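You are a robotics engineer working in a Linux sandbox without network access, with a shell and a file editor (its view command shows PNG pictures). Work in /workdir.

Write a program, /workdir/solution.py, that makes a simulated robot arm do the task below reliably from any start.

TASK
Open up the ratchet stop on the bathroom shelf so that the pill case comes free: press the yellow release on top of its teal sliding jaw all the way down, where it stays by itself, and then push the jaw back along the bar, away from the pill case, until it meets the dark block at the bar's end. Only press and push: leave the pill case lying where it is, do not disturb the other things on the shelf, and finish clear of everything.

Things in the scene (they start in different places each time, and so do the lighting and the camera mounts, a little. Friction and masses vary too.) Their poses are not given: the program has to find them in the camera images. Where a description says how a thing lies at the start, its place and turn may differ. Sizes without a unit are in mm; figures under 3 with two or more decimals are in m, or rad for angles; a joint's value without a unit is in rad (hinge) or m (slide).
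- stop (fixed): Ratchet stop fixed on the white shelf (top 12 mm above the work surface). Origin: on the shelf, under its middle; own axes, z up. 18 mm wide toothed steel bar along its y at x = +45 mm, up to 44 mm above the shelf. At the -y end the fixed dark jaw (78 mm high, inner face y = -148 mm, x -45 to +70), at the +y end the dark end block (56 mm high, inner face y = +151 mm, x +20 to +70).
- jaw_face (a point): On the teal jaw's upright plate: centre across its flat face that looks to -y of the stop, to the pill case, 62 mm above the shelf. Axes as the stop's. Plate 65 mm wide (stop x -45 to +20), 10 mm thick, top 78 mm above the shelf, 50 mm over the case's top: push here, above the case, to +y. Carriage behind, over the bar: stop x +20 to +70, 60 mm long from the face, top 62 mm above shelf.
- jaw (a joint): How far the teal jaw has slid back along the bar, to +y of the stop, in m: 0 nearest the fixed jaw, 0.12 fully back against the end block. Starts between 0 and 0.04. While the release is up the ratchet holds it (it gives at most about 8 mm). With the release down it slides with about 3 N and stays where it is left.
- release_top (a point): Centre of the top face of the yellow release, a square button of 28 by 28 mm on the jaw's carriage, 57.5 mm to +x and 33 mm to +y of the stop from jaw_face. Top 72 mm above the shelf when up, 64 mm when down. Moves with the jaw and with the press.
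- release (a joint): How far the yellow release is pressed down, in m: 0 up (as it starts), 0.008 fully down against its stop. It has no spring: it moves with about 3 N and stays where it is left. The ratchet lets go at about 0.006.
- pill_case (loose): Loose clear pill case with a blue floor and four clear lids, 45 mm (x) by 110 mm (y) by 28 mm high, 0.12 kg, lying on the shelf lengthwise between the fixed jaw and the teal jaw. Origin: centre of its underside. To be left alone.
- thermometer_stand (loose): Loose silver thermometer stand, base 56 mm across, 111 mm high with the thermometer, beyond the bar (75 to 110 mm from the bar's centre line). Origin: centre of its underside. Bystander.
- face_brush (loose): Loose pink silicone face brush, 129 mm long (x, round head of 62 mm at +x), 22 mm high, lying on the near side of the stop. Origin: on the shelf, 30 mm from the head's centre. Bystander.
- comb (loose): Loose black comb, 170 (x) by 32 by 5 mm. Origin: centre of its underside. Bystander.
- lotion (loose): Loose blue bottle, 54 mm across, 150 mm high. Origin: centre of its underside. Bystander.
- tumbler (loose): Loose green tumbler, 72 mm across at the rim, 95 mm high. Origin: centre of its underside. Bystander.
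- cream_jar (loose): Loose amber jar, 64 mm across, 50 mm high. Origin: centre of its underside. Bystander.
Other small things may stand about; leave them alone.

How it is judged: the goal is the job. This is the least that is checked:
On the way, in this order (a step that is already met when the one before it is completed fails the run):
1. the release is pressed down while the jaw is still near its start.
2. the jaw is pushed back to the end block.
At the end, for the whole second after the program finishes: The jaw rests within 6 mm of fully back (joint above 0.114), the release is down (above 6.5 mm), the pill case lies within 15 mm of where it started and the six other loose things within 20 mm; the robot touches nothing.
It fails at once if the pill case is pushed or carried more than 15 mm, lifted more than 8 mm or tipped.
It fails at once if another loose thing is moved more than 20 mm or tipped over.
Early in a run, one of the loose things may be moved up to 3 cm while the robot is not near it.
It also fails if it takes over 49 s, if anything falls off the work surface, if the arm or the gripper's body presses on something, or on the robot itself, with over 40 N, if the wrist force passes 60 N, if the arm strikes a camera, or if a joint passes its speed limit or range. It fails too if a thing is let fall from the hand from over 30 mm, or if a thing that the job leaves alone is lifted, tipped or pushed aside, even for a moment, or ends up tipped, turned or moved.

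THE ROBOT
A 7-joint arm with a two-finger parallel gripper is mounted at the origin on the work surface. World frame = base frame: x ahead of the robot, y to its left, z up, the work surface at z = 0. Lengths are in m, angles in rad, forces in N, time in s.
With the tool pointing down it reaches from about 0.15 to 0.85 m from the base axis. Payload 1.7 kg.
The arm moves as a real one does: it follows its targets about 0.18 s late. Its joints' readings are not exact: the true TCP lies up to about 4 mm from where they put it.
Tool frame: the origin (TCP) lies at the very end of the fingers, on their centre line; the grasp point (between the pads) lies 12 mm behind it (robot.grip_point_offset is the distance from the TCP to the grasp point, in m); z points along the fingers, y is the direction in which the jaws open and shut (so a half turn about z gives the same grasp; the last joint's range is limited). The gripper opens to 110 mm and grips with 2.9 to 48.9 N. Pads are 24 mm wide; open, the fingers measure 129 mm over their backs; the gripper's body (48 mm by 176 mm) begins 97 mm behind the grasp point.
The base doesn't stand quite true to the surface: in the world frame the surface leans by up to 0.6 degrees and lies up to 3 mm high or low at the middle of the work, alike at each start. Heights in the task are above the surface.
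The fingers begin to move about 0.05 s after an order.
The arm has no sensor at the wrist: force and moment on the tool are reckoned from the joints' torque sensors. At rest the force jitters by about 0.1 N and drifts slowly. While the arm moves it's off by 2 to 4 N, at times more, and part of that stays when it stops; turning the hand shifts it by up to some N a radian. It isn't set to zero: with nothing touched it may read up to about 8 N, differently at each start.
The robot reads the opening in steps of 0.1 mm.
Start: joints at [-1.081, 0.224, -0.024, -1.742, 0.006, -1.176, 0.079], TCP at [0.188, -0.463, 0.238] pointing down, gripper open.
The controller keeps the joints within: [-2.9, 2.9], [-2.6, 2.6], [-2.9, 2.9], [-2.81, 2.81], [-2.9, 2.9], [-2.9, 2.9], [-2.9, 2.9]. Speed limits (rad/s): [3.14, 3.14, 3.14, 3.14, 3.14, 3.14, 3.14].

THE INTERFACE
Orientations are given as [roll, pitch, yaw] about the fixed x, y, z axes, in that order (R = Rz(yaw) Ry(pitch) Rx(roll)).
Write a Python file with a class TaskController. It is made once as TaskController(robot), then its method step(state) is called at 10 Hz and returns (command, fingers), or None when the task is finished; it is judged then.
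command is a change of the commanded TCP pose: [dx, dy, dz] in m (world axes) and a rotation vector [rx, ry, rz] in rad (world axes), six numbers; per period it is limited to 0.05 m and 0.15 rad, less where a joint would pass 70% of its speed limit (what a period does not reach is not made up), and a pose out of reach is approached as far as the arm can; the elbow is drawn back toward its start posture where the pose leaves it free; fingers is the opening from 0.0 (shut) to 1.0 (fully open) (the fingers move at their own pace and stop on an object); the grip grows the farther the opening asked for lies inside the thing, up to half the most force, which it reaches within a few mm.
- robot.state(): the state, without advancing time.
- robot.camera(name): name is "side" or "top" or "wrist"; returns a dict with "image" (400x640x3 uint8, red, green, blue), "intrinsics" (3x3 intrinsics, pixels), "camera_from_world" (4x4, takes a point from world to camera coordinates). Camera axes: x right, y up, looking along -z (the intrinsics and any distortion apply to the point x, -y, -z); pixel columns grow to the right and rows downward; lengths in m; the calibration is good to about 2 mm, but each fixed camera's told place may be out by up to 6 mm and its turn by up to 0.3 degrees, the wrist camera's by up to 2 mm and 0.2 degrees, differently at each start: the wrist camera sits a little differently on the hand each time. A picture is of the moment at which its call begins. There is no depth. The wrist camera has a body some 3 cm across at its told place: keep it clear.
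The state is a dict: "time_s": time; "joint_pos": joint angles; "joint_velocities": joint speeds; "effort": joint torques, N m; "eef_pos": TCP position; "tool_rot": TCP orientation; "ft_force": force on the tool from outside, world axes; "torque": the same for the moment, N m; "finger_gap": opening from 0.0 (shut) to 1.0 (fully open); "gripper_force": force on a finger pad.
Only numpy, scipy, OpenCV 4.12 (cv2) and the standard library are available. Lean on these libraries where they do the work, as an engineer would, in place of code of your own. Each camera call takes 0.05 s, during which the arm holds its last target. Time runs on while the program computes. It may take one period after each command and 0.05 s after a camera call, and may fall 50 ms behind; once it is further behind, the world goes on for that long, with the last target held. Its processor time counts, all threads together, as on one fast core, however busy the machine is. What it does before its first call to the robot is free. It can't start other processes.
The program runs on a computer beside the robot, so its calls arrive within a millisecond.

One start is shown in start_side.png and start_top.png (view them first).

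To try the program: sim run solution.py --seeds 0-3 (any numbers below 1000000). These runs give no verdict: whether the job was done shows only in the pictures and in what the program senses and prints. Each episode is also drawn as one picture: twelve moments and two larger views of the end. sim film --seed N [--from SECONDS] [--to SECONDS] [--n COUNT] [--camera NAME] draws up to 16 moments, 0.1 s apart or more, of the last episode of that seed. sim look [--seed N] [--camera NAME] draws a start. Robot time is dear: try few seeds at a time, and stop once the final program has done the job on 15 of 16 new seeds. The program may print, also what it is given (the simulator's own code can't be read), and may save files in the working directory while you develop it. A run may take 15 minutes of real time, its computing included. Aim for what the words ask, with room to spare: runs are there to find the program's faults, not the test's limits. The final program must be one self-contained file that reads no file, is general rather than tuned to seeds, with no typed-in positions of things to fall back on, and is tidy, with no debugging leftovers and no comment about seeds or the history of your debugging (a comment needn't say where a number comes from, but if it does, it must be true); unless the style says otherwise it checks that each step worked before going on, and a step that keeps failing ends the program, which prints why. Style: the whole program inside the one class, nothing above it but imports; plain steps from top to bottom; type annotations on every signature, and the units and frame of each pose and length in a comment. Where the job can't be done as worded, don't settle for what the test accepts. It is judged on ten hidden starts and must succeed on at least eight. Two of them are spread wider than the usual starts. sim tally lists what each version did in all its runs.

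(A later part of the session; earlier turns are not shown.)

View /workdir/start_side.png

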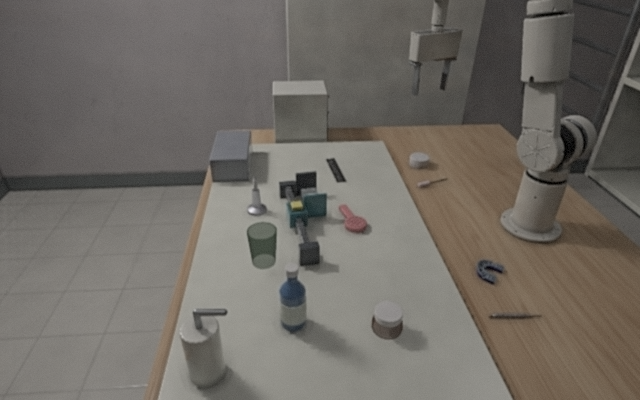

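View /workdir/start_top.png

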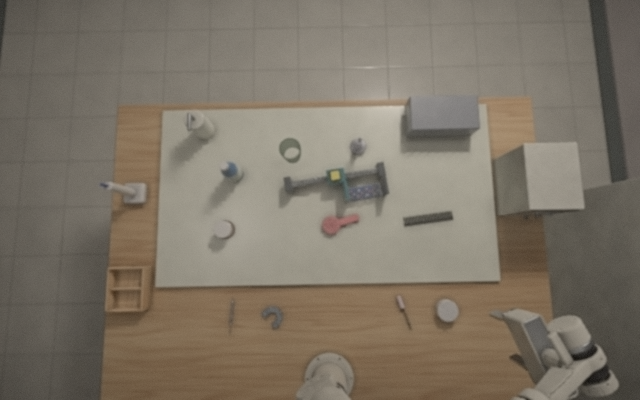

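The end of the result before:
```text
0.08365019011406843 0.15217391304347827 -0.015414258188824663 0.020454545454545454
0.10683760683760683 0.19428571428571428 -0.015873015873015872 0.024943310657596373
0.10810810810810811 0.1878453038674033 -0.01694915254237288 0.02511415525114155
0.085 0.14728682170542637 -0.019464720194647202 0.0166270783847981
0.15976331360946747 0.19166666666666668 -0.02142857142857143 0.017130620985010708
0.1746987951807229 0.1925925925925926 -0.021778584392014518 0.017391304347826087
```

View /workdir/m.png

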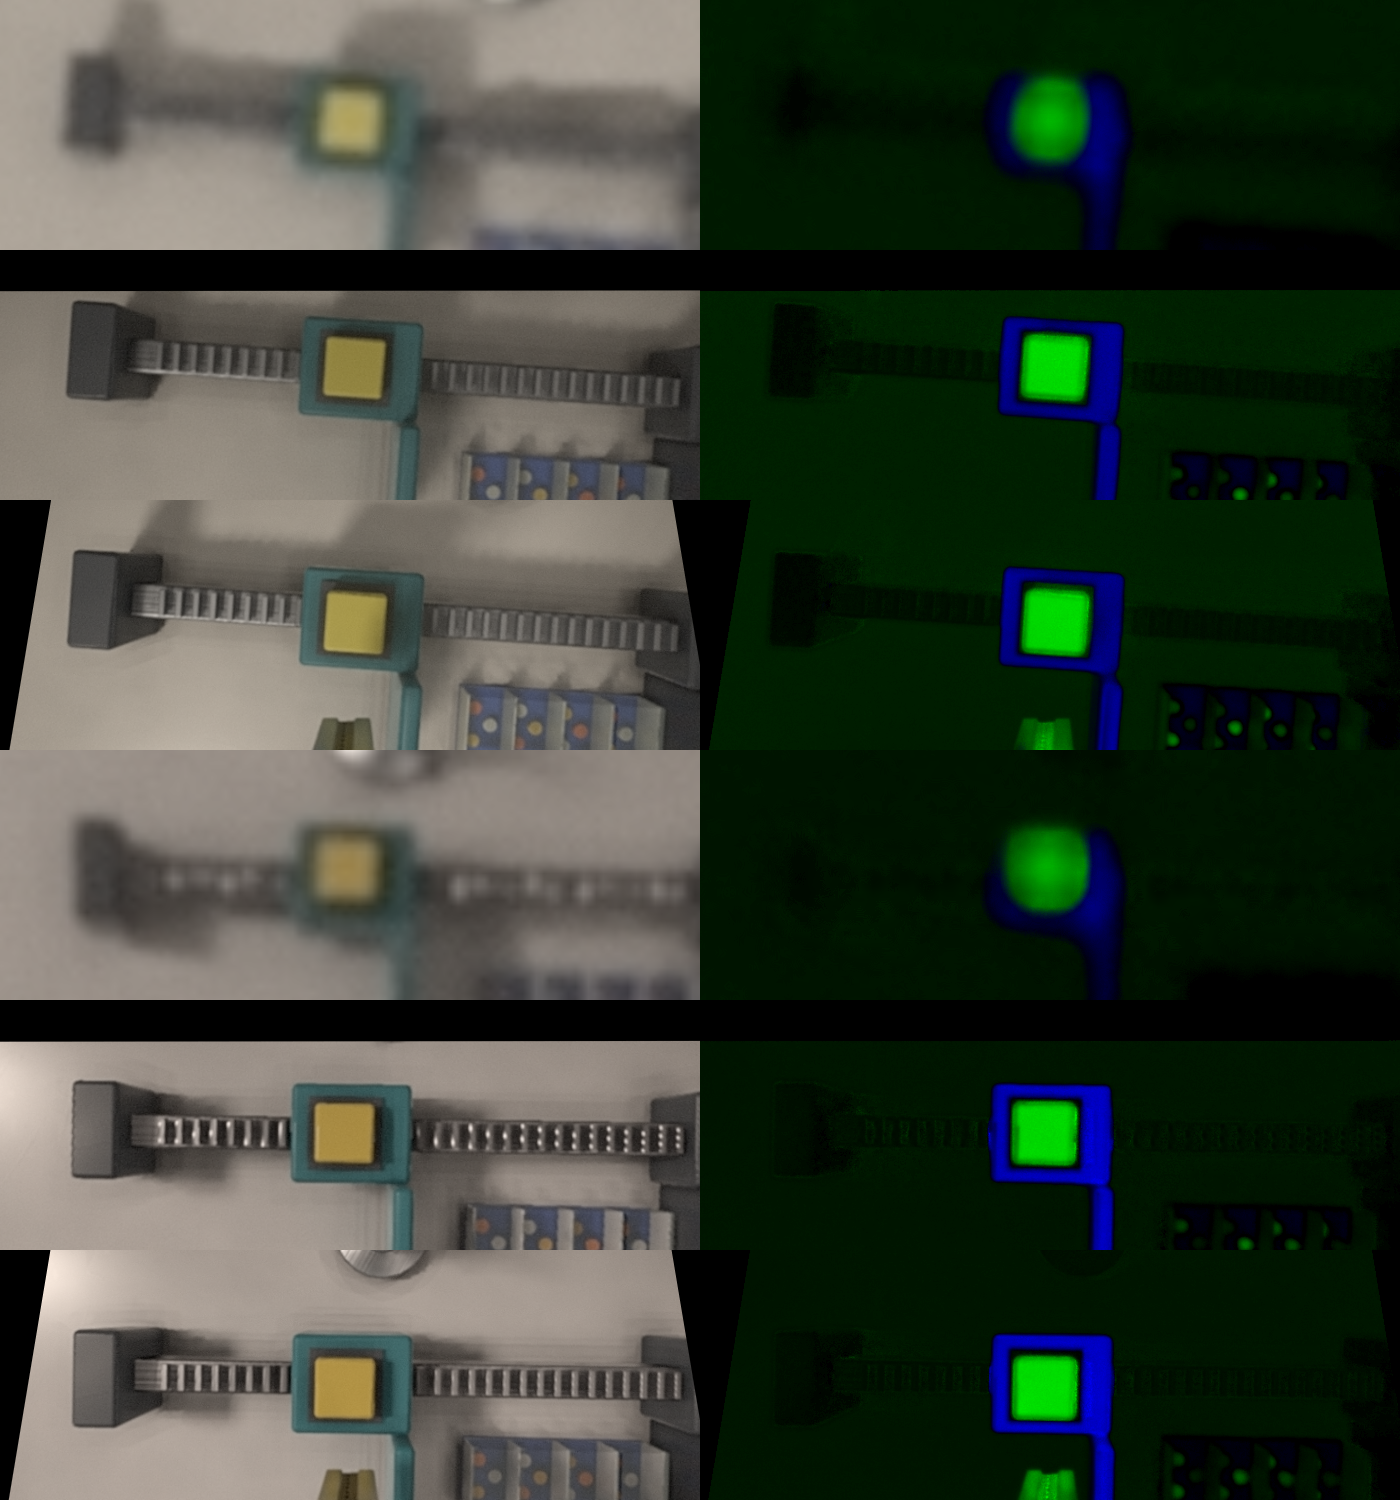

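```bash
cd /workdir; cat > solution.py <<'E'
from typing import Any, Generator, Optional

import cv2
import numpy as np
from scipy import ndimage
from scipy.spatial.transform import Rotation


class TaskController:
    """Presses the ratchet stop's release and pushes its jaw back, with shut fingertips.

    Lengths are in m, angles in rad, forces in N, times in s.
    World frame: the robot's base frame, z = 0 on the work surface.
    Jaw frame: the stop's axes (y along the bar toward the end block, z up), with the
    origin on the work surface under the middle of the teal carriage.
    """

    Command = tuple[np.ndarray, float]  # TCP change (m, rad; world frame), finger opening
    Steps = Generator[Command, None, Any]

    # The stop: heights in m above the work surface, the rest in m in the jaw frame.
    SHELF_Z = 0.012
    BLOCK_Z = SHELF_Z + 0.056
    CARRIAGE_Z = SHELF_Z + 0.062
    RELEASE_UP_Z = SHELF_Z + 0.072
    RELEASE_DOWN_Z = SHELF_Z + 0.064
    CARRIAGE_SIZE = (0.050, 0.060)  # along x, y
    RELEASE_XY = (0.0, 0.003)
    FACE_XY = (-0.0575, -0.030)
    BLOCK_THICKNESS = 0.020  # along y
    JAW_STROKE = 0.120  # along y

    # The hand: TCP heights in m in the world frame, the rest in m as noted.
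    SURVEY_Z = 0.240
    VIEW_Z = 0.190
    HOP_Z = 0.110
    VIEW_XY = (-0.065, 0.0)  # TCP place that puts the wrist camera over the carriage, jaw frame
    FINGER_BACK = 0.0095  # TCP to the back of a shut finger, along tool y
    MARGIN = 0.012  # allowance for errors of place before a contact, any direction

    PERIOD = 0.1  # s
    CREEP_SPEED = 0.006  # m/s, where a hard stop may be met
    SLIDE_SPEED = 0.025  # m/s
    STOP_FORCE = 11.0  # N, well above the 3 N that moves release or jaw
    ATTEMPTS = 3

    class Failure(Exception):
        """A step could not be done; the message says why."""

    def __init__(self, robot: Any) -> None:
        self.robot = robot
        self.state = robot.state()
        self.target = np.array(self.state["eef_pos"])  # commanded TCP place, m, world frame
        self.jaw_origin = np.zeros(3)  # origin of the jaw frame, m, world frame
        self.jaw_yaw = 0.0  # turn of the jaw frame about world z, rad
        self.steps = self.run()

    def step(self, state: dict) -> Optional[Command]:
        self.state = state
        try:
            return next(self.steps, None)
        except self.Failure as failure:
            print(f"Stopped: {failure}")
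            return None

    # ------------------------------------------------------------------ the job

    def run(self) -> Steps:
        # 1. Find the jaw from the top camera, then exactly from the wrist camera.
        yield from self.find_jaw()

        # 2. Press the release down to its stop.
        bottom_z = yield from self.press_release()  # TCP height there, m, world frame

        # 3. Push the jaw back until the wrist camera sees it at the end block.
        for _ in range(self.ATTEMPTS):
            yield from self.push_jaw(bottom_z)
            yield from self.view_jaw()
            if self.gap < 0.003:
                print(f"Done: the jaw is {self.gap * 1000:.1f} mm from the end block.")
                return
            bottom_z = yield from self.press_release()
        raise self.Failure(f"the jaw stays {self.gap * 1000:.0f} mm short of the end block")

    def find_jaw(self) -> Steps:
        for _ in range(self.ATTEMPTS):
            self.jaw_origin = self.spot_release(self.robot.camera("top"))
            yield from self.move_to(self.world(-0.05, 0.0, self.SURVEY_Z))
            if self.locate_jaw(self.robot.camera("wrist")):
                yield from self.view_jaw()
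                return
        raise self.Failure("the teal jaw was not found")

    def view_jaw(self) -> Steps:
        """Measure the jaw from straight above, with the hand clear of everything."""
        yield from self.move_to(self.world(*self.VIEW_XY, self.VIEW_Z))
        for _ in range(self.ATTEMPTS):
            picture = self.robot.camera("wrist")
            if self.locate_jaw(picture):
                self.gap = self.measure_gap(picture)
                return
            yield from self.wait(0.3)
        raise self.Failure("the wrist camera does not see the teal jaw")

    def press_release(self) -> Steps:
        yield from self.move_to(self.world(*self.RELEASE_XY, self.RELEASE_UP_Z + self.MARGIN))
        free_force = yield from self.mean_force()
        met = yield from self.guarded_move(self.world(*self.RELEASE_XY, self.RELEASE_DOWN_Z - self.MARGIN), self.CREEP_SPEED, free_force)
        bottom_z = self.state["eef_pos"][2]
        yield from self.wait(0.4)
        yield from self.move_to(self.world(*self.RELEASE_XY, self.HOP_Z))
        yield from self.view_jaw()
        return bottom_z

    def push_jaw(self, bottom_z: float) -> Steps:
        x, touch_y = self.FACE_XY[0], self.FACE_XY[1] - self.FINGER_BACK
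        z = bottom_z - 0.004
        yield from self.move_to(self.world(x, touch_y - self.MARGIN, self.HOP_Z))
        free_force = yield from self.mean_force()
        if (yield from self.guarded_move(self.world(x, touch_y - self.MARGIN, z), self.SLIDE_SPEED, free_force)):
            raise self.Failure("blocked")
        yield from self.wait(0.3)
        free_force = yield from self.mean_force()
        legs = [(0.012, self.CREEP_SPEED), (self.gap - 0.008, self.SLIDE_SPEED), (self.gap + self.MARGIN, self.CREEP_SPEED)]
        for travel, speed in legs:
            if (yield from self.guarded_move(self.world(x, touch_y + travel, z), speed, free_force)):
                break
        along = Rotation.from_euler("z", self.jaw_yaw).apply([0, 1, 0])
        pushed = (self.state["eef_pos"] - self.world(x, touch_y, z)) @ along
        print("pushed", pushed, self.gap)
        yield from self.wait(0.3)
        yield from self.move_to(self.world(x, touch_y + pushed - self.MARGIN, z))
        yield from self.move_to(self.world(x, touch_y + pushed - self.MARGIN, self.HOP_Z))
        self.jaw_origin = self.world(0.0, pushed, 0.0)

    # ------------------------------------------------------------------ motion

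    def world(self, x: Any, y: Any, z: float) -> np.ndarray:
        """World-frame place(s), in m, of the jaw-frame point(s) x, y, z, in m."""
        points = np.stack(np.broadcast_arrays(x, y, z), axis=-1)
        return self.jaw_origin + points @ Rotation.from_euler("z", self.jaw_yaw).as_matrix().T

    def command(self, shift: np.ndarray, turn: np.ndarray) -> Command:
        """One period's shift (m) and rotation vector (rad), world frame, fingers shut."""
        self.target = self.target + shift
        return np.concatenate([shift, turn]), 0.0

    def wait(self, seconds: float) -> Steps:
        for _ in range(round(seconds / self.PERIOD)):
            yield self.command(np.zeros(3), np.zeros(3))

    def move_to(self, goal: np.ndarray) -> Steps:
        """Move the TCP to goal (m, world frame), pointing down, tool y along the bar."""
        attitude = Rotation.from_euler("xyz", [np.pi, 0.0, self.jaw_yaw])
        for _ in range(self.ATTEMPTS):
            shift = goal - self.target
            turn = (attitude * Rotation.from_euler("xyz", self.state["tool_rot"]).inv()).as_rotvec()
            seconds = 0.4 + max(np.linalg.norm(shift) / 0.25, np.linalg.norm(turn) / 0.7)
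            phase = np.linspace(0.0, np.pi, round(seconds / self.PERIOD) + 1)
            for share in np.diff(-np.cos(phase) / 2):
                yield self.command(shift * share, turn * share)
            yield from self.wait(0.4)
            if np.linalg.norm(self.state["eef_pos"] - goal) < 0.003:
                return
            yield from self.wait(0.4)
            self.target = np.array(self.state["eef_pos"])
        raise self.Failure(f"the arm does not reach {np.round(goal, 3)}")

    def mean_force(self) -> Steps:
        """Hold still and return the mean force reading (N, world frame)."""
        readings = []
        for _ in range(2):
            yield from self.wait(self.PERIOD)
            readings.append(self.state["ft_force"])
        return np.mean(readings, axis=0)

    def guarded_move(self, goal: np.ndarray, speed: float, free_force: np.ndarray) -> Steps:
        """Move straight to goal (m, world frame) at speed (m/s); return True if stopped by force."""
        shift = goal - self.target
        length = np.linalg.norm(shift)
        count = int(np.ceil(length / (speed * self.PERIOD)))
        for _ in range(count):
            yield self.command(shift / count, np.zeros(3))
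            if (free_force - self.state["ft_force"]) @ shift / length > self.STOP_FORCE:
                return True
        return False

    # ------------------------------------------------------------------ vision

    def sample(self, picture: dict, points: np.ndarray) -> np.ndarray:
        """The picture's colours at a grid of points (m, world frame)."""
        pose = picture["camera_from_world"]
        rays = (points @ pose[:3, :3].T + pose[:3, 3]) * [1, -1, -1]
        pixels = rays @ picture["intrinsics"].T
        pixels = (pixels[..., :2] / pixels[..., 2:]).astype(np.float32)
        return cv2.remap(picture["image"].astype(np.float32), pixels, None, cv2.INTER_LINEAR, borderMode=cv2.BORDER_REPLICATE)

    def teal_and_yellow(self, colours: np.ndarray) -> tuple[np.ndarray, np.ndarray]:
        """How teal and how yellow each sample is; the white shelf (the median) scores zero."""
        white = np.median(colours[::4, ::4], axis=(0, 1))
        red, green, blue = np.moveaxis(colours * (white.mean() / white), -1, 0)
        total = red + green + blue + 30.0
        return (green - red) / total, (np.minimum(red, green) - blue) / total

    def spot_release(self, picture: dict) -> np.ndarray:
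        """Rough place (m, world frame, z = 0) of the yellow spot with most teal around it."""
        x, y = np.mgrid[0.25:0.85:0.003, -0.45:0.45:0.003]  # m, world frame
        points = np.dstack([x, y, np.full_like(x, self.RELEASE_UP_Z)])
        teal, yellow = self.teal_and_yellow(self.sample(picture, points))
        spot = cv2.blur(yellow, (7, 7)) - cv2.blur(yellow, (23, 23))
        score = spot * cv2.blur(np.maximum(teal, 0.0), (23, 23))
        best = np.unravel_index(np.argmax(score), score.shape)
        return np.array([x[best], y[best], 0.0])

    def locate_jaw(self, picture: dict) -> bool:
        """Fit the jaw frame to the teal carriage near its last known place; False if not seen."""
        cell, reach = 0.0005, 0.11  # grid pitch and half width, m, jaw frame
        y, x = np.mgrid[-reach:reach:cell, -reach:reach:cell]
        teal, yellow = self.teal_and_yellow(self.sample(picture, self.world(x, y, self.CARRIAGE_Z)))
        teal = cv2.GaussianBlur(teal, (0, 0), 1.0)
        labels, count = ndimage.label(teal > max(0.03, 0.45 * np.percentile(teal, 98)))
        if count == 0:
            return False
        jaw = ndimage.binary_fill_holes(labels == 1 + np.argmax(np.bincount(labels.ravel())[1:]))
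        disc = cv2.getStructuringElement(cv2.MORPH_ELLIPSE, (41, 41))
        carriage = cv2.morphologyEx(jaw.astype(np.uint8), cv2.MORPH_OPEN, disc) > 0
        plate = jaw & ~carriage
        if not (carriage & (yellow > 0.08)).any() or not plate.any():
            return False
        centre, size, degrees = cv2.minAreaRect(cv2.findNonZero(carriage.astype(np.uint8)))
        if np.abs(np.sort(size) * cell - self.CARRIAGE_SIZE).max() > 0.008:
            return False
        centre = np.array(centre) * cell - reach
        # Of the rectangle's four turns, the right one has the plate where it belongs.
        to_plate = np.array([x[plate].mean(), y[plate].mean()]) - centre
        rough = np.arctan2(*to_plate[::-1]) - np.arctan2(*self.FACE_XY[::-1])
        turn = np.radians(degrees)
        turn += np.pi / 2 * np.round((rough - turn) / (np.pi / 2))
        self.jaw_origin = self.world(*centre, 0.0)
        self.jaw_yaw = (self.jaw_yaw + turn + np.pi) % (2 * np.pi) - np.pi
        print("jaw", self.jaw_origin.round(4), round(np.degrees(self.jaw_yaw), 2), np.round(size, 1) / 2)
        return True

    def measure_gap(self, picture: dict) -> float:
        """Distance (m, along the bar) between carriage and end block, from the block's far edge."""
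        cell = 0.0005  # m
        x, y = np.mgrid[-0.036:0.036:cell, 0.030:0.190:cell]  # m, jaw frame
        shade = np.log(self.sample(picture, self.world(x, y, self.BLOCK_Z)).mean(axis=2) + 5.0)
        x, y = x[:, 0], y[0]
        on = [shade[(side * x > 0.013) & (side * x < 0.021)].mean(axis=0) for side in (-1, 1)]
        off = [shade[side * x > 0.029].mean(axis=0) for side in (-1, 1)]
        darker = np.minimum(off[0] - on[0], off[1] - on[1])
        score = np.minimum(ndimage.gaussian_filter1d(on[0] + on[1], 3, order=1) / 2, -ndimage.gaussian_filter1d(darker, 3, order=1))
        gaps = y - self.BLOCK_THICKNESS - self.CARRIAGE_SIZE[1] / 2
        score[(gaps < -0.006) | (gaps > self.JAW_STROKE + 0.008)] = -1
        print("gap", gaps[np.argmax(score)], score.max())
        return float(gaps[np.argmax(score)])
E
cat > tail.txt <<'E'


import pickle
_Base = TaskController
class _Tap:
    def __init__(s, r, o): s.r=r; s.o=o
    def state(s): return s.r.state()
    def camera(s, n):
        c=s.r.camera(n); s.o.pics.append(dict(c,name=n,t=s.o.state['time_s'],origin=s.o.jaw_origin,yaw=s.o.jaw_yaw)); return c
class TaskController(_Base):
    def __init__(s, robot):
        s.pics=[]; s.log=[]; _Base.__init__(s,_Tap(robot,s))
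    def step(s, state):
        s.log.append(np.r_[state['time_s'],state['eef_pos'],s.target,state['ft_force']])
        out=_Base.step(s,state)
        if out is None:
            n=f"data/r_{s.pics[1]['origin'][0]:.3f}_{s.pics[1]['origin'][1]:.3f}.pkl"; print(n)
            pickle.dump((s.pics,np.array(s.log)),open(n,'wb'))
        return out
E
cat > off.py <<'E'
import pickle,glob,numpy as np,cv2,time
from solution import TaskController as T
class R:
    def state(s): return {'eef_pos':np.zeros(3)}
for f in sorted(glob.glob('data/p_*')):
    L=pickle.load(open(f,'rb'));c=T(R()); c.jaw_origin=c.spot_release(L[0]); print(c.jaw_origin)
    for p in [p for p in L if p['name']=='wrist'][:3]:
        t=time.time(); print(c.locate_jaw(p)); c.measure_gap(p); print(time.time()-t)
E
python3 off.py
```

```text
[ 0.571 -0.012  0.   ]
jaw [ 0.5741 -0.0139  0.    ] -3.01 [60.7  49.55]
True
gap 0.09600000000000003 0.08058278
0.08334183692932129
jaw [ 0.5746 -0.0141  0.    ] -3.86 [59.8 48.6]
True
gap 0.09600000000000003 0.09456128
0.07443857192993164
jaw [ 0.5754 -0.0144  0.    ] -3.86 [59.5 48.5]
True
gap 0.09600000000000003 0.08974272
0.06457185745239258
[ 0.631 -0.018  0.   ]
jaw [ 0.6293 -0.0153  0.    ] -1.25 [62.5  48.85]
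True
gap 0.06949999999999999 0.06258919
0.06349563598632812
jaw [ 0.6295 -0.0153  0.    ] -1.25 [61.  48.5]
True
gap 0.06899999999999999 0.07457422
0.060662031173706055
jaw [ 0.6305 -0.0156  0.    ] -1.25 [48.  60.5]
True
gap 0.08950000000000001 0.06735457
0.06343388557434082
```

```bash
cd /workdir; sed -i 's/darker = np.minimum(off\[0\] - on\[0\], off\[1\] - on\[1\])/darker = np.clip(np.minimum(off[0] - on[0], off[1] - on[1]), 0.0, 0.3)/' solution.py; python3 off.py | grep gap; cat solution.py tail.txt > dev.py; sim run dev.py --seeds 3-4
```

```text
gap 0.09650000000000003 0.03809034
gap 0.09650000000000003 0.039289128
gap 0.09600000000000003 0.03849164
gap 0.09000000000000001 0.03858316
gap 0.08950000000000001 0.038960196
gap 0.08950000000000001 0.0384503
seed 3: stopped at 49.00 s: out of time (49.0 s)
  peaks (forces smoothed over 0.04 s; joint_speed as a share of its limit): {'wrist_N': 21.11, 'joint_speed': 0.16}
  printed:
    jaw [0.5734 0.0564 0.    ] 9.46 [49.05 60.9 ]
    jaw [0.5736 0.0567 0.    ] 9.46 [60.5 48.5]
    gap 0.11600000000000002 0.039031025
    jaw [0.5734 0.0564 0.    ] 9.46 [60.5 49.5]
    gap 0.11650000000000002 0.038230244
    pushed 0.111973298692086 0.11650000000000002
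    jaw [0.5556 0.1675 0.    ] 9.46 [61.  48.5]
    gap 0.0040000000000000036 0.0378103
    jaw [0.5559 0.1675 0.    ] 9.46 [61.  48.5]
    gap 0.0040000000000000036 0.037666988
    pushed -0.000540131617700681 0.0040000000000000036
    jaw [0.5556 0.1677 0.    ] 9.46 [61.5 48.5]
    gap 0.0040000000000000036 0.037767548
seed 4: stopped at 49.00 s: out of time (49.0 s)
  peaks (forces smoothed over 0.04 s; joint_speed as a share of its limit): {'wrist_N': 19.41, 'joint_speed': 0.16}
  printed:
    jaw [ 0.521 -0.15   0.   ] -14.4 [60.25 50.  ]
    jaw [ 0.521 -0.15   0.   ] -14.4 [59. 49.]
    gap 0.10400000000000001 0.03716477
    jaw [ 0.5212 -0.15    0.    ] -15.23 [59.2 49.2]
    gap 0.10400000000000001 0.03776492
    pushed 0.1005769576989728 0.10400000000000001
    jaw [ 0.5482 -0.0526  0.    ] -15.23 [60. 49.]
    gap 0.0040000000000000036 0.03465354
    jaw [ 0.5482 -0.0526  0.    ] -15.23 [60. 49.]
    gap 0.0040000000000000036 0.034349084
    pushed -0.0005066299614389836 0.0040000000000000036
    jaw [ 0.548  -0.0526  0.    ] -15.23 [60.  49.5]
    gap 0.0040000000000000036 0.034421235
seed 3 drawn, picture: /workdir/pics/film_5_3.png
seed 4 drawn, picture: /workdir/pics/film_5_4.png
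2 run
```

```bash
cd /workdir; sim film --seed 3 --from 27 --to 34 --n 4 --camera wrist
```

View /workdir/pics/film_5_3.png

```text
picture: /workdir/pics/part_0_3.png
```

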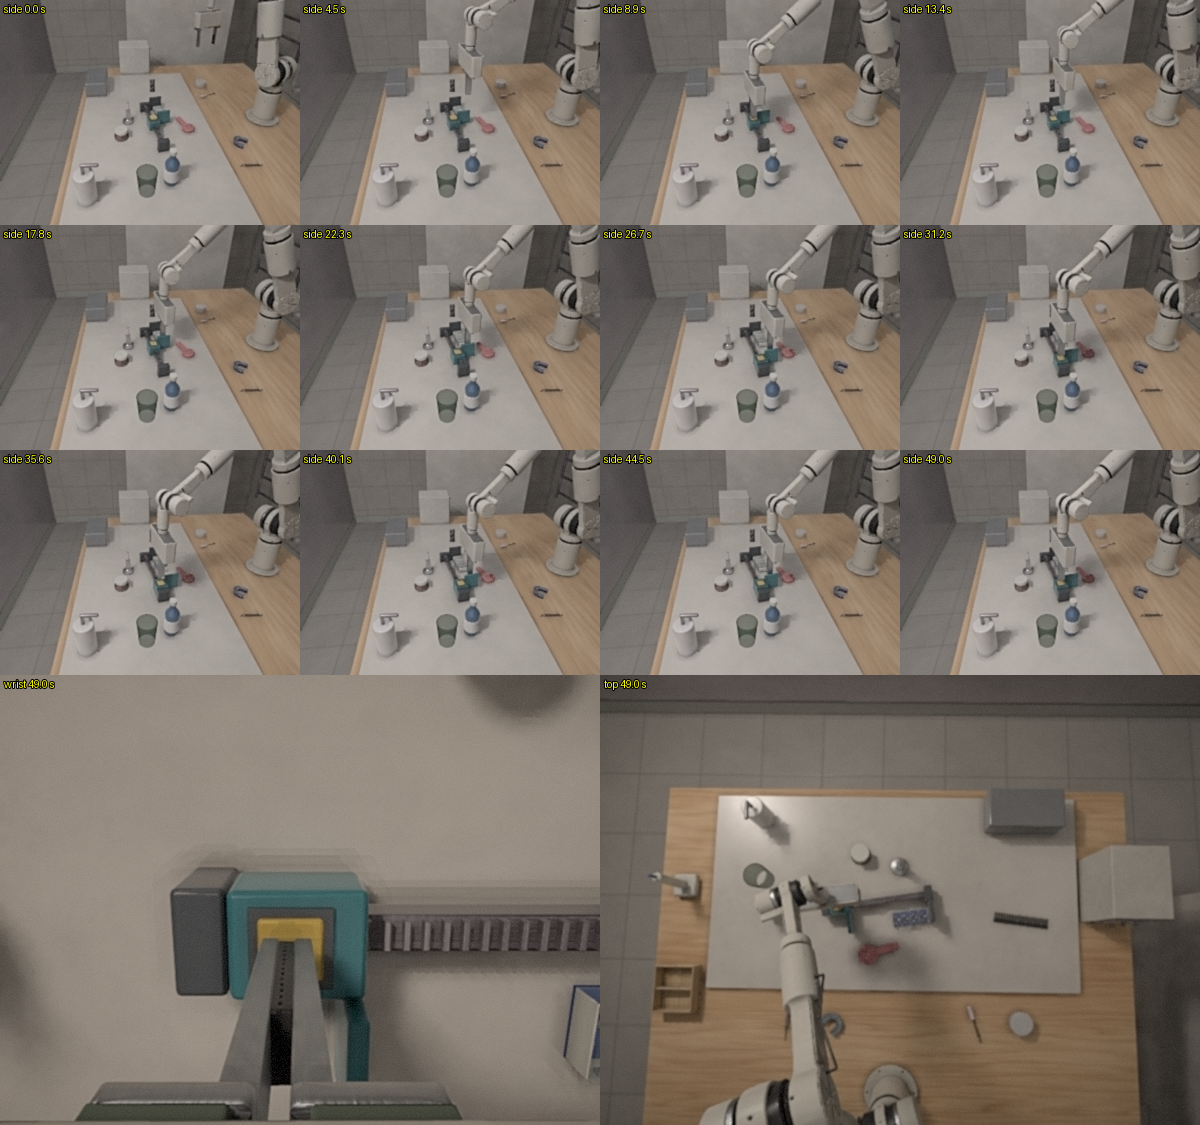

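```bash
cd /workdir; sed -i 's/BLOCK_THICKNESS = 0.020/BLOCK_THICKNESS = 0.024/' solution.py; cat solution.py tail.txt > dev.py; sim run dev.py --seeds 5-7
cat > pl.py <<'E'
import pickle,glob,numpy as np,sys
np.set_printoptions(precision=1,suppress=True,linewidth=200)
for f in sorted(glob.glob('data/r_*'))[:2]:
    P,L=pickle.load(open(f,'rb')); print(f)
    for r in L:
        if r[3]<0.099 and (r[0]<13 or round(r[0]*10)%2==0): print(f"{r[0]:.1f}",r[1:4]*1e3,(r[4:7]-r[1:4])*1e3,r[7:])
E
python3 pl.py
```

```text
seed 5: ran (30.15 s)
  peaks (forces smoothed over 0.04 s; joint_speed as a share of its limit): {'wrist_N': 17.33, 'joint_speed': 0.18}
  printed:
    jaw [0.5071 0.1037 0.    ] -5.19 [60.65 49.1 ]
    jaw [0.5068 0.1035 0.    ] -5.19 [59.5 48.5]
    gap 0.10200000000000001 0.038875602
    jaw [0.5068 0.1035 0.    ] -5.19 [60. 48.]
    gap 0.10200000000000001 0.03919275
    pushed 0.10369657478803428 0.10200000000000001
    jaw [0.5169 0.2062 0.    ] -5.19 [61.  48.5]
    gap -0.0005000000000000004 0.033420112
    Done: the jaw is -0.5 mm from the end block.
    data/r_0.502_0.102.pkl
seed 6: ran (29.45 s)
  peaks (forces smoothed over 0.04 s; joint_speed as a share of its limit): {'wrist_N': 17.76, 'joint_speed': 0.16}
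  printed:
    jaw [ 0.5321 -0.0457  0.    ] 7.85 [49.05 60.1 ]
    jaw [ 0.5322 -0.0454  0.    ] 7.1 [59.7 48.2]
    gap 0.10250000000000001 0.037791736
    jaw [ 0.5325 -0.0456  0.    ] 7.1 [59.5 48.5]
    gap 0.10250000000000001 0.03669658
    pushed 0.10250306980335275 0.10250000000000001
    jaw [0.5201 0.0564 0.    ] 7.1 [48.5 60.5]
    gap 0.0 0.028872408
    Done: the jaw is 0.0 mm from the end block.
    data/r_0.529_-0.048.pkl
seed 7: ran (30.05 s)
  peaks (forces smoothed over 0.04 s; joint_speed as a share of its limit): {'wrist_N': 16.51, 'joint_speed': 0.18}
  printed:
    jaw [0.5732 0.1667 0.    ] 2.39 [48.25 60.35]
    jaw [0.5734 0.1667 0.    ] 2.39 [60.  47.5]
    gap 0.09250000000000003 0.037669897
    jaw [0.5734 0.1669 0.    ] 3.2 [48.45 59.95]
    gap 0.09250000000000003 0.037561737
    pushed 0.0926576639717753 0.09250000000000003
    jaw [0.5696 0.2597 0.    ] 2.44 [60.9  48.55]
    gap 0.0 0.0394186
    Done: the jaw is 0.0 mm from the end block.
    data/r_0.568_0.162.pkl
seed 5 drawn, picture: /workdir/pics/film_8_5.png
seed 6 drawn, picture: /workdir/pics/film_8_6.png
seed 7 drawn, picture: /workdir/pics/film_8_7.png
3 run
data/r_0.502_0.102.pkl
5.5 [506.1 106.1  97.2] [ 1.   0.4 -1.2] [ 0.7 -5.7 -2.2]
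5.7 [506.9 106.2  97. ] [ 0.2  0.3 -1. ] [ 0.3 -6.4 -2.3]
5.8 [507.1 106.4  97. ] [-0.   0.1 -1. ] [ 0.8 -6.5 -2. ]
5.8 [507.2 106.4  96.9] [-0.1  0.1 -0.9] [ 0.7 -6.7 -1.7]
6.0 [507.1 106.4  96.7] [-0.   0.1 -0.7] [ 0.7 -6.3 -1.8]
6.0 [507.1 106.4  96.5] [-0.   0.1 -1.1] [ 1.  -6.  -1.8]
6.2 [507.1 106.4  96.2] [-0.   0.1 -1.4] [ 0.8 -6.2 -1.5]
6.2 [507.1 106.4  95.6] [ 0.   0.1 -1.4] [ 0.7 -6.  -1.8]
6.3 [507.1 106.4  95. ] [ 0.   0.1 -1.4] [ 0.7 -6.  -1.6]
6.5 [507.  106.4  94.4] [ 0.   0.1 -1.4] [ 0.5 -5.2 -1.5]
6.5 [507.1 106.4  93.8] [ 0.   0.1 -1.4] [ 0.8 -5.1 -1.2]
6.7 [507.1 106.4  93.2] [ 0.   0.1 -1.4] [ 1.1 -5.7 -1.4]
6.8 [507.1 106.4  92.6] [ 0.   0.1 -1.4] [ 1.4 -5.8 -1. ]
6.8 [507.1 106.4  92. ] [ 0.   0.1 -1.4] [ 1.3 -5.8 -1.2]
7.0 [507.1 106.4  91.5] [ 0.   0.1 -1.4] [ 1.2 -5.3 -1.2]
7.0 [507.1 106.4  90.9] [ 0.   0.1 -1.4] [ 0.6 -5.5 -1.6]
7.2 [507.1 106.4  90.3] [ 0.   0.1 -1.4] [ 0.5 -5.7 -1.6]
7.2 [507.1 106.4  89.7] [ 0.   0.1 -1.4] [ 0.1 -6.  -1.4]
7.3 [507.1 106.4  89.1] [ 0.   0.1 -1.4] [-0.2 -6.  -1.8]
7.5 [507.1 106.4  88.5] [ 0.   0.1 -1.4] [-0.6 -6.1 -1.9]
7.5 [507.1 106.4  87.9] [ 0.   0.1 -1.4] [-0.3 -5.4 -1.9]
7.7 [507.1 106.4  87.3] [ 0.   0.1 -1.4] [-0.3 -5.6 -2. ]
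7.8 [507.1 106.4  86.7] [ 0.   0.1 -1.4] [-0.7 -5.8 -1.9]
7.8 [507.1 106.4  86.1] [ 0.   0.1 -1.4] [-0.9 -5.9 -2.4]
8.0 [507.1 106.4  85.5] [ 0.   0.1 -1.4] [-1.3 -5.4 -2.1]
8.1 [507.1 106.4  84.9] [ 0.   0.1 -1.4] [-0.9 -5.4 -2. ]
8.2 [507.1 106.4  84.4] [-0.   0.1 -1.4] [-1.2 -4.7 -1.5]
8.2 [507.1 106.4  83.8] [-0.   0.1 -1.4] [-1.4 -4.7 -1.1]
8.3 [507.2 106.4  83.5] [-0.1  0.1 -1.7] [-2.  -4.7  1.5]
8.4 [507.2 106.4  82.9] [-0.1  0.1 -1.8] [-2.2 -4.7  1.4]
8.6 [507.2 106.4  82.3] [-0.1  0.1 -1.7] [-2.2 -4.5  1.6]
8.7 [507.2 106.4  81.6] [-0.1  0.  -1.6] [-2.3 -4.6  1.8]
8.8 [507.2 106.4  81. ] [-0.1  0.  -1.6] [-3.1 -4.7  1.9]
8.8 [507.2 106.4  80.4] [-0.1  0.  -1.6] [-3.5 -5.1  2.4]
8.9 [507.2 106.4  79.7] [-0.1  0.  -1.5] [-3.5 -5.1  1.9]
9.1 [507.2 106.4  79.1] [-0.1  0.1 -1.5] [-3.4 -4.9  2.2]
9.2 [507.2 106.4  78.5] [-0.1  0.1 -1.5] [-2.8 -4.3  2.8]
9.2 [507.2 106.4  77.9] [-0.1  0.1 -1.5] [-2.4 -4.4  3.1]
9.3 [507.2 106.4  77.3] [-0.1  0.1 -1.4] [-2.3 -4.7  3.7]
9.4 [507.2 106.4  76.7] [-0.1  0.1 -1.4] [-2.4 -4.7  3.4]
9.6 [507.2 106.4  76.1] [-0.1  0.1 -1.4] [-2.4 -4.9  3.4]
9.7 [507.2 106.4  75.7] [-0.1  0.1 -1.6] [-2.7 -4.4  9. ]
9.8 [507.3 106.4  75.6] [-0.2  0.1 -2.1] [-3.9 -4.5 11.9]
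9.8 [507.3 106.4  75.6] [-0.2  0.1 -2.1] [-4.7 -4.2 15.9]
9.9 [507.3 106.4  75.6] [-0.2  0.1 -2.1] [-4.8 -4.3 16.9]
10.1 [507.3 106.4  75.5] [-0.2  0.1 -2.1] [-4.7 -4.2 17.4]
10.2 [507.3 106.4  75.5] [-0.2  0.1 -2.1] [-4.4 -4.1 17.6]
10.2 [507.3 106.4  75.6] [-0.2  0.1  1.4] [-4.5 -4.3 15.7]
10.3 [507.2 106.4  75.8] [-0.1  0.1 10.3] [-0.3 -4.5  1.8]
10.4 [505.8 106.2  79.2] [ 1.3  0.3 18.2] [-1.4 -2.6 -0.8]
10.6 [506.3 106.2  88.6] [ 0.8  0.3 17.9] [-0.7 -3.1 -1.5]
14.4 [444.8  56.9  97.7] [ 0.   0.5 -4.5] [-1.1 -4.4 -1. ]
14.6 [444.9  57.2  92.9] [ 0.   0.2 -4.5] [-1.9 -3.6 -1.5]
14.8 [444.9  57.3  88.1] [ 0.   0.1 -4.5] [-2.4 -4.7  0. ]
15.0 [444.9  57.3  83.3] [ 0.   0.1 -4.5] [-3.2 -4.5  1.4]
15.2 [444.9  57.3  78.5] [ 0.   0.1 -4.5] [-4.  -3.7  0.8]
15.4 [444.8  57.3  73.8] [ 0.1  0.1 -2.2] [-2.6 -3.7 -0.6]
15.6 [444.8  57.3  72.1] [ 0.1  0.1 -0.5] [-2.5 -3.4 -0.6]
15.8 [444.9  57.4  72.1] [-0.   0.1 -0.5] [-2.6 -3.6 -0.5]
16.0 [444.9  57.3  72. ] [ 0.1  1.3 -0.4] [-2.8 -3.8 -0.4]
16.2 [444.7  58.   71.8] [ 0.4  1.8 -0.2] [-2.4 -3.9 -0.8]
16.4 [444.5  59.6  71.6] [ 0.7  1.4 -0. ] [-1.8 -4.5 -1.5]
16.6 [445.   61.1  71.8] [ 0.3  1.1 -0.2] [-0.6 -4.1 -0.9]
16.8 [445.2  62.4  71.9] [ 0.2  1.  -0.3] [-1.4 -4.6 -0. ]
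17.0 [445.4  63.5  72. ] [ 0.1  1.  -0.3] [-2.  -4.5  0.5]
17.2 [445.5  64.7  72. ] [ 0.1  1.1 -0.4] [-2.2 -4.3  0.5]
17.4 [445.6  65.9  72. ] [ 0.1  1.1 -0.4] [-2.2 -4.1 -0.1]
17.6 [445.7  67.1  72. ] [ 0.1  1.1 -0.4] [-2.2 -4.  -0.9]
17.8 [445.9  68.3  72. ] [ 0.1  1.1 -0.4] [-2.1 -4.2 -1.2]
18.0 [446.   69.4  72. ] [ 0.1  1.1 -0.4] [-1.5 -4.1 -1.9]
18.2 [446.   70.4  72. ] [ 0.2  1.3 -0.4] [-2.  -6.2 -1.5]
18.4 [446.1  71.   72. ] [ 0.2  1.9 -0.4] [-2.3 -7.4 -0.9]
18.6 [446.2  72.3  72. ] [ 0.2  1.9 -0.4] [-2.  -7.  -0.8]
18.8 [446.4  73.9  72. ] [ 0.1  1.5 -0.4] [-2.2 -7.8 -0.9]
19.0 [446.5  75.3  72. ] [ 0.1  1.2 -0.4] [-2.1 -7.6 -0.4]
19.2 [446.7  76.6  72. ] [ 0.1  1.2 -0.4] [-2.7 -7.2  0. ]
19.4 [446.8  77.8  72. ] [ 0.1  1.1 -0.4] [-1.7 -7.1 -0.1]
19.6 [446.9  79.   72. ] [ 0.1  1.1 -0.4] [-0.7 -7.8  0.2]
19.8 [447.   80.2  72. ] [ 0.1  1.1 -0.4] [ 0.2 -7.5  0.9]
20.0 [447.2  82.3  72. ] [ 0.3  3.9 -0.4] [ 0.4 -8.2  0.1]
20.2 [447.7  87.1  72. ] [ 0.3  4.1 -0.4] [ 0.2 -7.1  0. ]
20.4 [448.1  91.9  72. ] [ 0.3  4.2 -0.4] [-0.4 -8.  -0.7]
20.6 [448.6  96.8  72. ] [ 0.2  4.3 -0.4] [ 1.5 -8.4 -0.9]
20.8 [449.1 101.7  72. ] [ 0.2  4.4 -0.4] [ 0.8 -8.9 -0.9]
21.0 [449.5 106.6  72. ] [ 0.3  4.4 -0.4] [ 0.6 -9.2 -0.2]
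21.2 [449.9 111.6  72. ] [ 0.3  4.4 -0.4] [  2.1 -10.    0.2]
21.4 [450.4 116.5  72. ] [ 0.2  4.4 -0.4] [ 3.  -8.3 -0.1]
21.6 [450.8 121.5  72.1] [ 0.3  4.4 -0.4] [ 3.1 -8.6  0.6]
21.8 [451.3 126.4  72.1] [ 0.3  4.4 -0.4] [ 2.9 -7.7 -0.2]
22.0 [451.8 131.4  72.1] [ 0.3  4.4 -0.4] [ 3.3 -7.6 -0.7]
22.2 [452.1 136.3  72. ] [ 0.4  4.4 -0.4] [ 2.6 -7.5 -0.5]
22.4 [452.5 141.3  72. ] [ 0.4  4.4 -0.4] [ 2.7 -7.2  0.8]
22.6 [453.  146.2  72. ] [ 0.3  4.4 -0.4] [ 1.1 -7.2  0.9]
22.8 [453.5 151.2  72. ] [ 0.3  4.4 -0.4] [ 1.4 -6.5  1.2]
23.0 [453.7 156.1  72. ] [ 0.6  4.4 -0.3] [ 1.4 -7.   0.1]
23.2 [454.2 161.   72. ] [ 0.3  2.5 -0.3] [ 1.4 -7.8  0.2]
23.4 [454.4 163.6  72. ] [ 0.2  1.1 -0.3] [ 0.6 -7.7  1.4]
23.6 [454.6 164.9  72. ] [ 0.2  1.  -0.3] [ 0.5 -7.8  0.6]
23.8 [454.7 166.1  72. ] [ 0.2  0.9 -0.3] [ 0.6 -8.8  0.6]
24.0 [454.8 167.4  72. ] [ 0.1  0.9 -0.3] [ 0.7 -8.9  0.1]
24.2 [454.9 168.6  72. ] [ 0.1  0.8 -0.3] [ 0.3 -9.6  0.5]
24.4 [455.1 169.8  72. ] [ 0.1  0.8 -0.3] [ 0.2 -9.1 -0.2]
24.6 [455.1 170.6  72. ] [ 0.1  1.1 -0.3] [-0.3 -9.3 -0.5]
24.8 [455.3 171.8  72. ] [ 0.1  1.1 -0.3] [ 0.5 -9.1 -0.8]
25.0 [455.3 172.6  72. ] [ 0.2  1.5 -0.3] [  0.6 -10.6  -0.9]
25.2 [455.3 172.6  72. ] [ 0.3  2.6 -0.3] [  1.2 -13.3  -0.1]
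25.4 [455.3 172.6  72. ] [ 0.4  3.8 -0.4] [  0.6 -15.3   0.6]
25.6 [455.3 172.6  72. ] [ 0.4  3.8 -0.4] [  0.4 -16.5   1.4]
25.8 [455.3 172.6  72. ] [ 0.3  2.3 -0.4] [  0.1 -16.1   1.3]
26.0 [455.3 172.6  71.9] [-0.5 -6.4 -0.3] [-0.9 -7.9  0. ]
26.2 [453.7 166.8  71.3] [ 0.6 -6.1  0.3] [-1.4 -5.5 -0.5]
26.4 [453.9 162.2  71.8] [ 0.4 -1.5 -0.2] [-0.2 -4.1 -0.6]
26.6 [454.2 161.1  71.9] [ 0.1 -0.4 -0.3] [-0.3 -3.6 -0.9]
26.8 [453.9 160.6  72.9] [0.4 0.1 8.3] [-1.2 -2.9 -1.1]
27.0 [453.7 159.9  84.7] [ 0.5  0.8 15.7] [-0.4 -3.6 -1.4]
data/r_0.529_-0.048.pkl
5.0 [530.8 -42.7  97.2] [ 1.1  0.3 -1.2] [-6.6  1.1 -0. ]
5.2 [531.6 -42.9  97. ] [ 0.3  0.5 -1. ] [-6.6  1.  -0.3]
5.2 [531.9 -42.8  97. ] [-0.   0.3 -1. ] [-6.7  0.7 -0.1]
5.3 [531.9 -42.7  96.9] [-0.1  0.3 -0.9] [-7.1  0.9  0.1]
5.5 [531.9 -42.6  96.7] [-0.   0.2 -0.7] [-7.   1.1  0.3]
5.5 [531.9 -42.6  96.5] [-0.   0.2 -1.1] [-7.   0.8  0.5]
5.7 [531.9 -42.5  96.2] [-0.   0.1 -1.4] [-6.3  0.6  0.4]
5.8 [531.9 -42.5  95.6] [ 0.   0.1 -1.4] [-6.5  1.2  0.6]
5.8 [531.8 -42.5  95. ] [ 0.   0.1 -1.4] [-6.4  0.8  0.3]
6.0 [531.8 -42.5  94.4] [ 0.   0.1 -1.4] [-6.   1.1 -0. ]
6.0 [531.8 -42.5  93.8] [ 0.   0.1 -1.4] [-6.1  1.7 -0.1]
6.2 [531.8 -42.5  93.2] [ 0.   0.1 -1.4] [-5.7  1.9  0.4]
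6.2 [531.8 -42.5  92.6] [ 0.   0.1 -1.4] [-5.5  2.1  0.6]
6.3 [531.8 -42.5  92. ] [ 0.   0.1 -1.4] [-5.3  2.2  0.3]
6.5 [531.8 -42.5  91.5] [ 0.   0.1 -1.4] [-5.9  1.6  0.2]
6.5 [531.8 -42.5  90.9] [ 0.   0.1 -1.4] [-6.4  1.6 -0.1]
6.7 [531.8 -42.5  90.3] [ 0.   0.1 -1.4] [-6.1  1.6 -0.5]
6.8 [531.8 -42.5  89.7] [ 0.   0.1 -1.4] [-5.7  1.8 -0.4]
6.8 [531.8 -42.5  89.1] [ 0.   0.1 -1.4] [-5.5  2.  -0.7]
7.0 [531.8 -42.5  88.5] [ 0.   0.1 -1.4] [-5.3  2.1 -0.4]
7.0 [531.8 -42.5  87.9] [ 0.   0.1 -1.4] [-6.   2.2 -0.3]
7.2 [531.8 -42.5  87.3] [ 0.   0.1 -1.4] [-6.   1.7 -0.2]
7.2 [531.9 -42.5  86.7] [ 0.   0.1 -1.4] [-5.8  1.7  0.2]
7.3 [531.9 -42.5  86.1] [-0.   0.1 -1.4] [-5.9  1.7  0.5]
7.5 [531.9 -42.5  85.6] [-0.   0.1 -1.4] [-5.6  1.6  0.3]
7.5 [531.9 -42.5  85. ] [-0.1  0.1 -1.4] [-5.3  1.3  0.6]
7.7 [532.  -42.5  84.4] [-0.1  0.1 -1.5] [-5.   1.3  0.9]
7.8 [532.  -42.5  83.9] [-0.2  0.1 -1.6] [-5.2  2.   3.7]
7.8 [532.  -42.5  83.6] [-0.2  0.1 -1.8] [-5.8  2.4  3.7]
8.0 [532.1 -42.5  83. ] [-0.2  0.1 -1.8] [-6.2  2.3  4.1]
8.1 [532.1 -42.5  82.3] [-0.2  0.1 -1.7] [-6.7  2.1  4. ]
8.2 [532.1 -42.5  81.7] [-0.2  0.1 -1.7] [-7.7  1.9  4.1]
8.2 [532.1 -42.5  81. ] [-0.2  0.1 -1.6] [-7.1  1.8  3.6]
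8.3 [532.1 -42.5  80.4] [-0.2  0.1 -1.5] [-7.   2.3  3.7]
8.4 [532.1 -42.5  79.7] [-0.2  0.1 -1.5] [-7.   2.4  3.8]
8.6 [532.1 -42.5  79.1] [-0.2  0.1 -1.5] [-6.8  2.4  3.9]
8.7 [532.1 -42.5  78.5] [-0.2  0.1 -1.5] [-6.7  3.   3.9]
8.8 [532.1 -42.5  77.9] [-0.2  0.1 -1.5] [-6.4  2.9  4.2]
8.8 [532.1 -42.5  77.3] [-0.2  0.1 -1.5] [-6.7  2.6  4.4]
8.9 [532.1 -42.5  76.7] [-0.2  0.1 -1.5] [-6.3  2.9  4.2]
9.1 [532.1 -42.5  76.1] [-0.2  0.1 -1.5] [-5.8  3.   4.1]
9.2 [532.1 -42.5  75.9] [-0.2  0.1 -1.8] [-6.7  3.2  9.5]
9.2 [532.1 -42.5  75.8] [-0.3  0.1 -2.4] [-7.5  3.4 13.1]
9.3 [532.1 -42.5  75.8] [-0.3  0.1 -2.3] [-8.3  3.4 16.4]
9.4 [532.1 -42.5  75.8] [-0.3  0.1 -2.3] [-8.5  3.4 17.4]
9.6 [532.1 -42.5  75.8] [-0.3  0.1 -2.3] [-8.5  3.4 18. ]
9.7 [532.1 -42.5  75.8] [-0.3  0.1 -2.3] [-8.1  3.4 18.3]
9.8 [532.1 -42.5  75.8] [-0.3  0.1  1.2] [-8.   3.1 16.8]
9.8 [532.1 -42.5  76. ] [-0.2  0.1 10.1] [-4.2  1.9  2.9]
9.9 [530.1 -42.4  79. ] [ 1.8 -0.  18.4] [-5.4  2.4 -0.9]
10.1 [530.6 -42.5  88.3] [ 1.3  0.1 18.2] [-5.   4.8  0.6]
14.0 [ 481.8 -103.9   95.4] [ 0.   0.1 -4.5] [-4.4 -0.7 -0.6]
14.2 [ 481.8 -103.9   90.6] [ 0.   0.1 -4.5] [-4.5  0.3 -0.4]
14.4 [ 481.8 -103.9   85.9] [ 0.   0.1 -4.5] [-4.1  1.3  0.1]
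14.6 [ 481.8 -104.    81.1] [ 0.   0.2 -4.5] [-6.1  1.7  1.1]
14.8 [ 481.8 -104.    76.3] [ 0.   0.2 -4.5] [-4.8  0.6  1.9]
15.0 [ 481.6 -104.    72.7] [ 0.2  0.2 -0.8] [-4.8  1.4  1.8]
15.2 [ 481.8 -103.9   72.3] [-0.   0.1 -0.5] [-4.6  1.4  2.1]
15.4 [ 481.8 -103.9   72.3] [-0.1  0.7 -0.4] [-4.4  1.4  2. ]
15.6 [ 481.5 -103.7   72. ] [ 0.1  1.6 -0.2] [-4.6  1.2  1.8]
15.8 [ 481.3 -102.4   71.7] [0.2 1.5 0.2] [-4.   2.2  1.2]
16.0 [ 481.2 -100.8   71.7] [0.1 1.1 0.1] [-3.3  1.3  0.4]
16.2 [481.2 -99.5  72.1] [-0.1  0.9 -0.2] [-4.   1.1  0.9]
16.4 [481.1 -98.4  72.2] [-0.1  1.  -0.3] [-4.3  1.   1. ]
16.6 [481.  -97.3  72.2] [-0.1  1.  -0.4] [-3.9  1.3  0.6]
16.8 [480.8 -96.2  72.2] [-0.1  1.1 -0.4] [-3.7  0.1  0.6]
17.0 [480.7 -95.   72.2] [-0.1  1.1 -0.4] [-3.7  0.3  0.2]
17.2 [480.5 -93.8  72.2] [-0.1  1.1 -0.4] [-3.6  0.5  0.1]
17.4 [480.4 -92.7  72.2] [-0.1  1.1 -0.4] [-3.7  1.   0.2]
17.6 [480.3 -91.5  72.2] [-0.1  1.1 -0.4] [-4.1  1.2 -0.6]
17.8 [480.2 -91.1  72.2] [-0.2  1.8 -0.4] [-3.6 -2.  -1.7]
18.0 [480.1 -89.8  72.2] [-0.2  1.7 -0.4] [-3.7 -1.8 -2.5]
18.2 [479.9 -88.4  72.2] [-0.2  1.4 -0.4] [-3.6 -1.3 -2. ]
18.4 [479.7 -87.1  72.2] [-0.1  1.3 -0.4] [-3.6 -1.4 -1.4]
18.6 [479.6 -85.9  72.2] [-0.1  1.2 -0.4] [-3.7 -1.6 -1.7]
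18.8 [479.4 -84.7  72.2] [-0.1  1.2 -0.4] [-3.6 -2.  -1.7]
19.0 [479.3 -83.5  72.2] [-0.1  1.2 -0.4] [-3.6 -2.1 -2. ]
19.2 [479.1 -82.3  72.2] [-0.1  1.1 -0.4] [-2.4 -1.5 -2.1]
19.4 [479.  -81.1  72.2] [-0.1  1.1 -0.4] [-2.2 -1.4 -1.6]
19.6 [478.8 -79.   72.2] [-0.5  3.8 -0.4] [-2.1 -2.4 -1.8]
19.8 [478.2 -74.4  72.2] [-0.5  4.  -0.4] [-2.1 -2.2 -0.4]
20.0 [477.6 -69.5  72.2] [-0.6  4.  -0.4] [-2.5 -1.2 -0.1]
20.2 [477.1 -64.7  72.2] [-0.6  4.  -0.4] [-1.9 -0.5 -0.5]
20.4 [476.5 -60.   72.2] [-0.6  4.1 -0.4] [-2.9 -0.9 -1.3]
20.6 [475.9 -55.3  72.2] [-0.6  4.2 -0.4] [-3.  -3.4 -0.4]
20.8 [475.3 -50.5  72.3] [-0.6  4.2 -0.4] [-2.4 -2.2 -1.6]
21.0 [474.7 -45.7  72.2] [-0.7  4.2 -0.4] [-2.6 -2.7 -2. ]
21.2 [474.1 -40.9  72.3] [-0.6  4.2 -0.4] [-2.4 -3.2 -2.8]
21.4 [473.5 -36.1  72.3] [-0.6  4.2 -0.4] [-1.3 -3.1 -1. ]
21.6 [472.9 -31.2  72.3] [-0.7  4.2 -0.4] [-1.1 -2.4 -1. ]
21.8 [472.3 -26.4  72.3] [-0.6  4.2 -0.5] [-1.3 -2.8 -0.6]
22.0 [471.7 -21.7  72.3] [-0.6  4.3 -0.5] [-0.9 -1.4 -1.4]
22.2 [471.1 -16.9  72.3] [-0.6  4.3 -0.4] [-1.8 -0.5  0.1]
22.4 [470.5 -11.9  72.3] [-0.7  4.2 -0.4] [-2.7 -1.1 -0.4]
22.6 [469.8  -7.1  72.3] [-0.6  4.2 -0.4] [-3.3 -1.3 -1.5]
22.8 [469.2  -2.4  72.3] [-0.5  4.2 -0.4] [-2.5 -0.1 -0.8]
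23.0 [468.7   1.7  72.3] [-0.2  1.4 -0.4] [-2.8 -0.8  0.7]
23.2 [468.5   3.4  72.2] [-0.1  0.8 -0.4] [-2.8 -1.7  1.8]
23.4 [468.4   4.6  72.2] [-0.1  0.8 -0.4] [-3.4 -2.4  2.2]
23.6 [468.2   5.5  72.2] [-0.2  1.  -0.4] [-3.3 -2.4  2.3]
23.8 [468.1   6.6  72.2] [-0.2  1.1 -0.4] [-3.4 -2.3  2.8]
24.0 [467.9   7.8  72.2] [-0.1  1.1 -0.3] [-2.7 -2.6  1.5]
24.2 [467.7   9.   72.2] [-0.1  1.1 -0.3] [-2.4 -2.9  1.6]
24.4 [467.6   9.8  72.2] [-0.1  1.5 -0.3] [-1.1 -5.   0.3]
24.6 [467.6   9.8  72.2] [-0.2  2.6 -0.4] [-0.3 -8.2 -1.3]
24.8 [467.6   9.8  72.2] [-0.3  3.2 -0.4] [  0.3 -10.4  -2.4]
25.0 [467.6   9.8  72.2] [-0.3  3.2 -0.4] [  0.7 -10.9  -3.5]
25.2 [467.6   9.8  72.2] [ 0.3 -2.  -0.4] [ 1.  -8.1 -3.6]
25.4 [465.8   7.   71.9] [ 3.2 -7.6 -0.1] [-4.6  1.3  1.1]
25.6 [468.1   0.1  72.1] [ 1.  -2.2 -0.3] [-3.4  2.4  0.2]
25.8 [468.8  -1.6  72.1] [ 0.4 -0.5 -0.3] [-3.9  2.1 -0.3]
26.0 [469.   -1.6  72.2] [ 0.1 -0.5  2.2] [-3.9  1.8 -0.3]
26.2 [468.4  -2.2  76.8] [ 0.8  0.1 14.1] [-4.3  1.7 -1.6]
26.4 [469.2  -2.4  94. ] [-0.1  0.3 13.5] [-4.6  0.   0.4]
```

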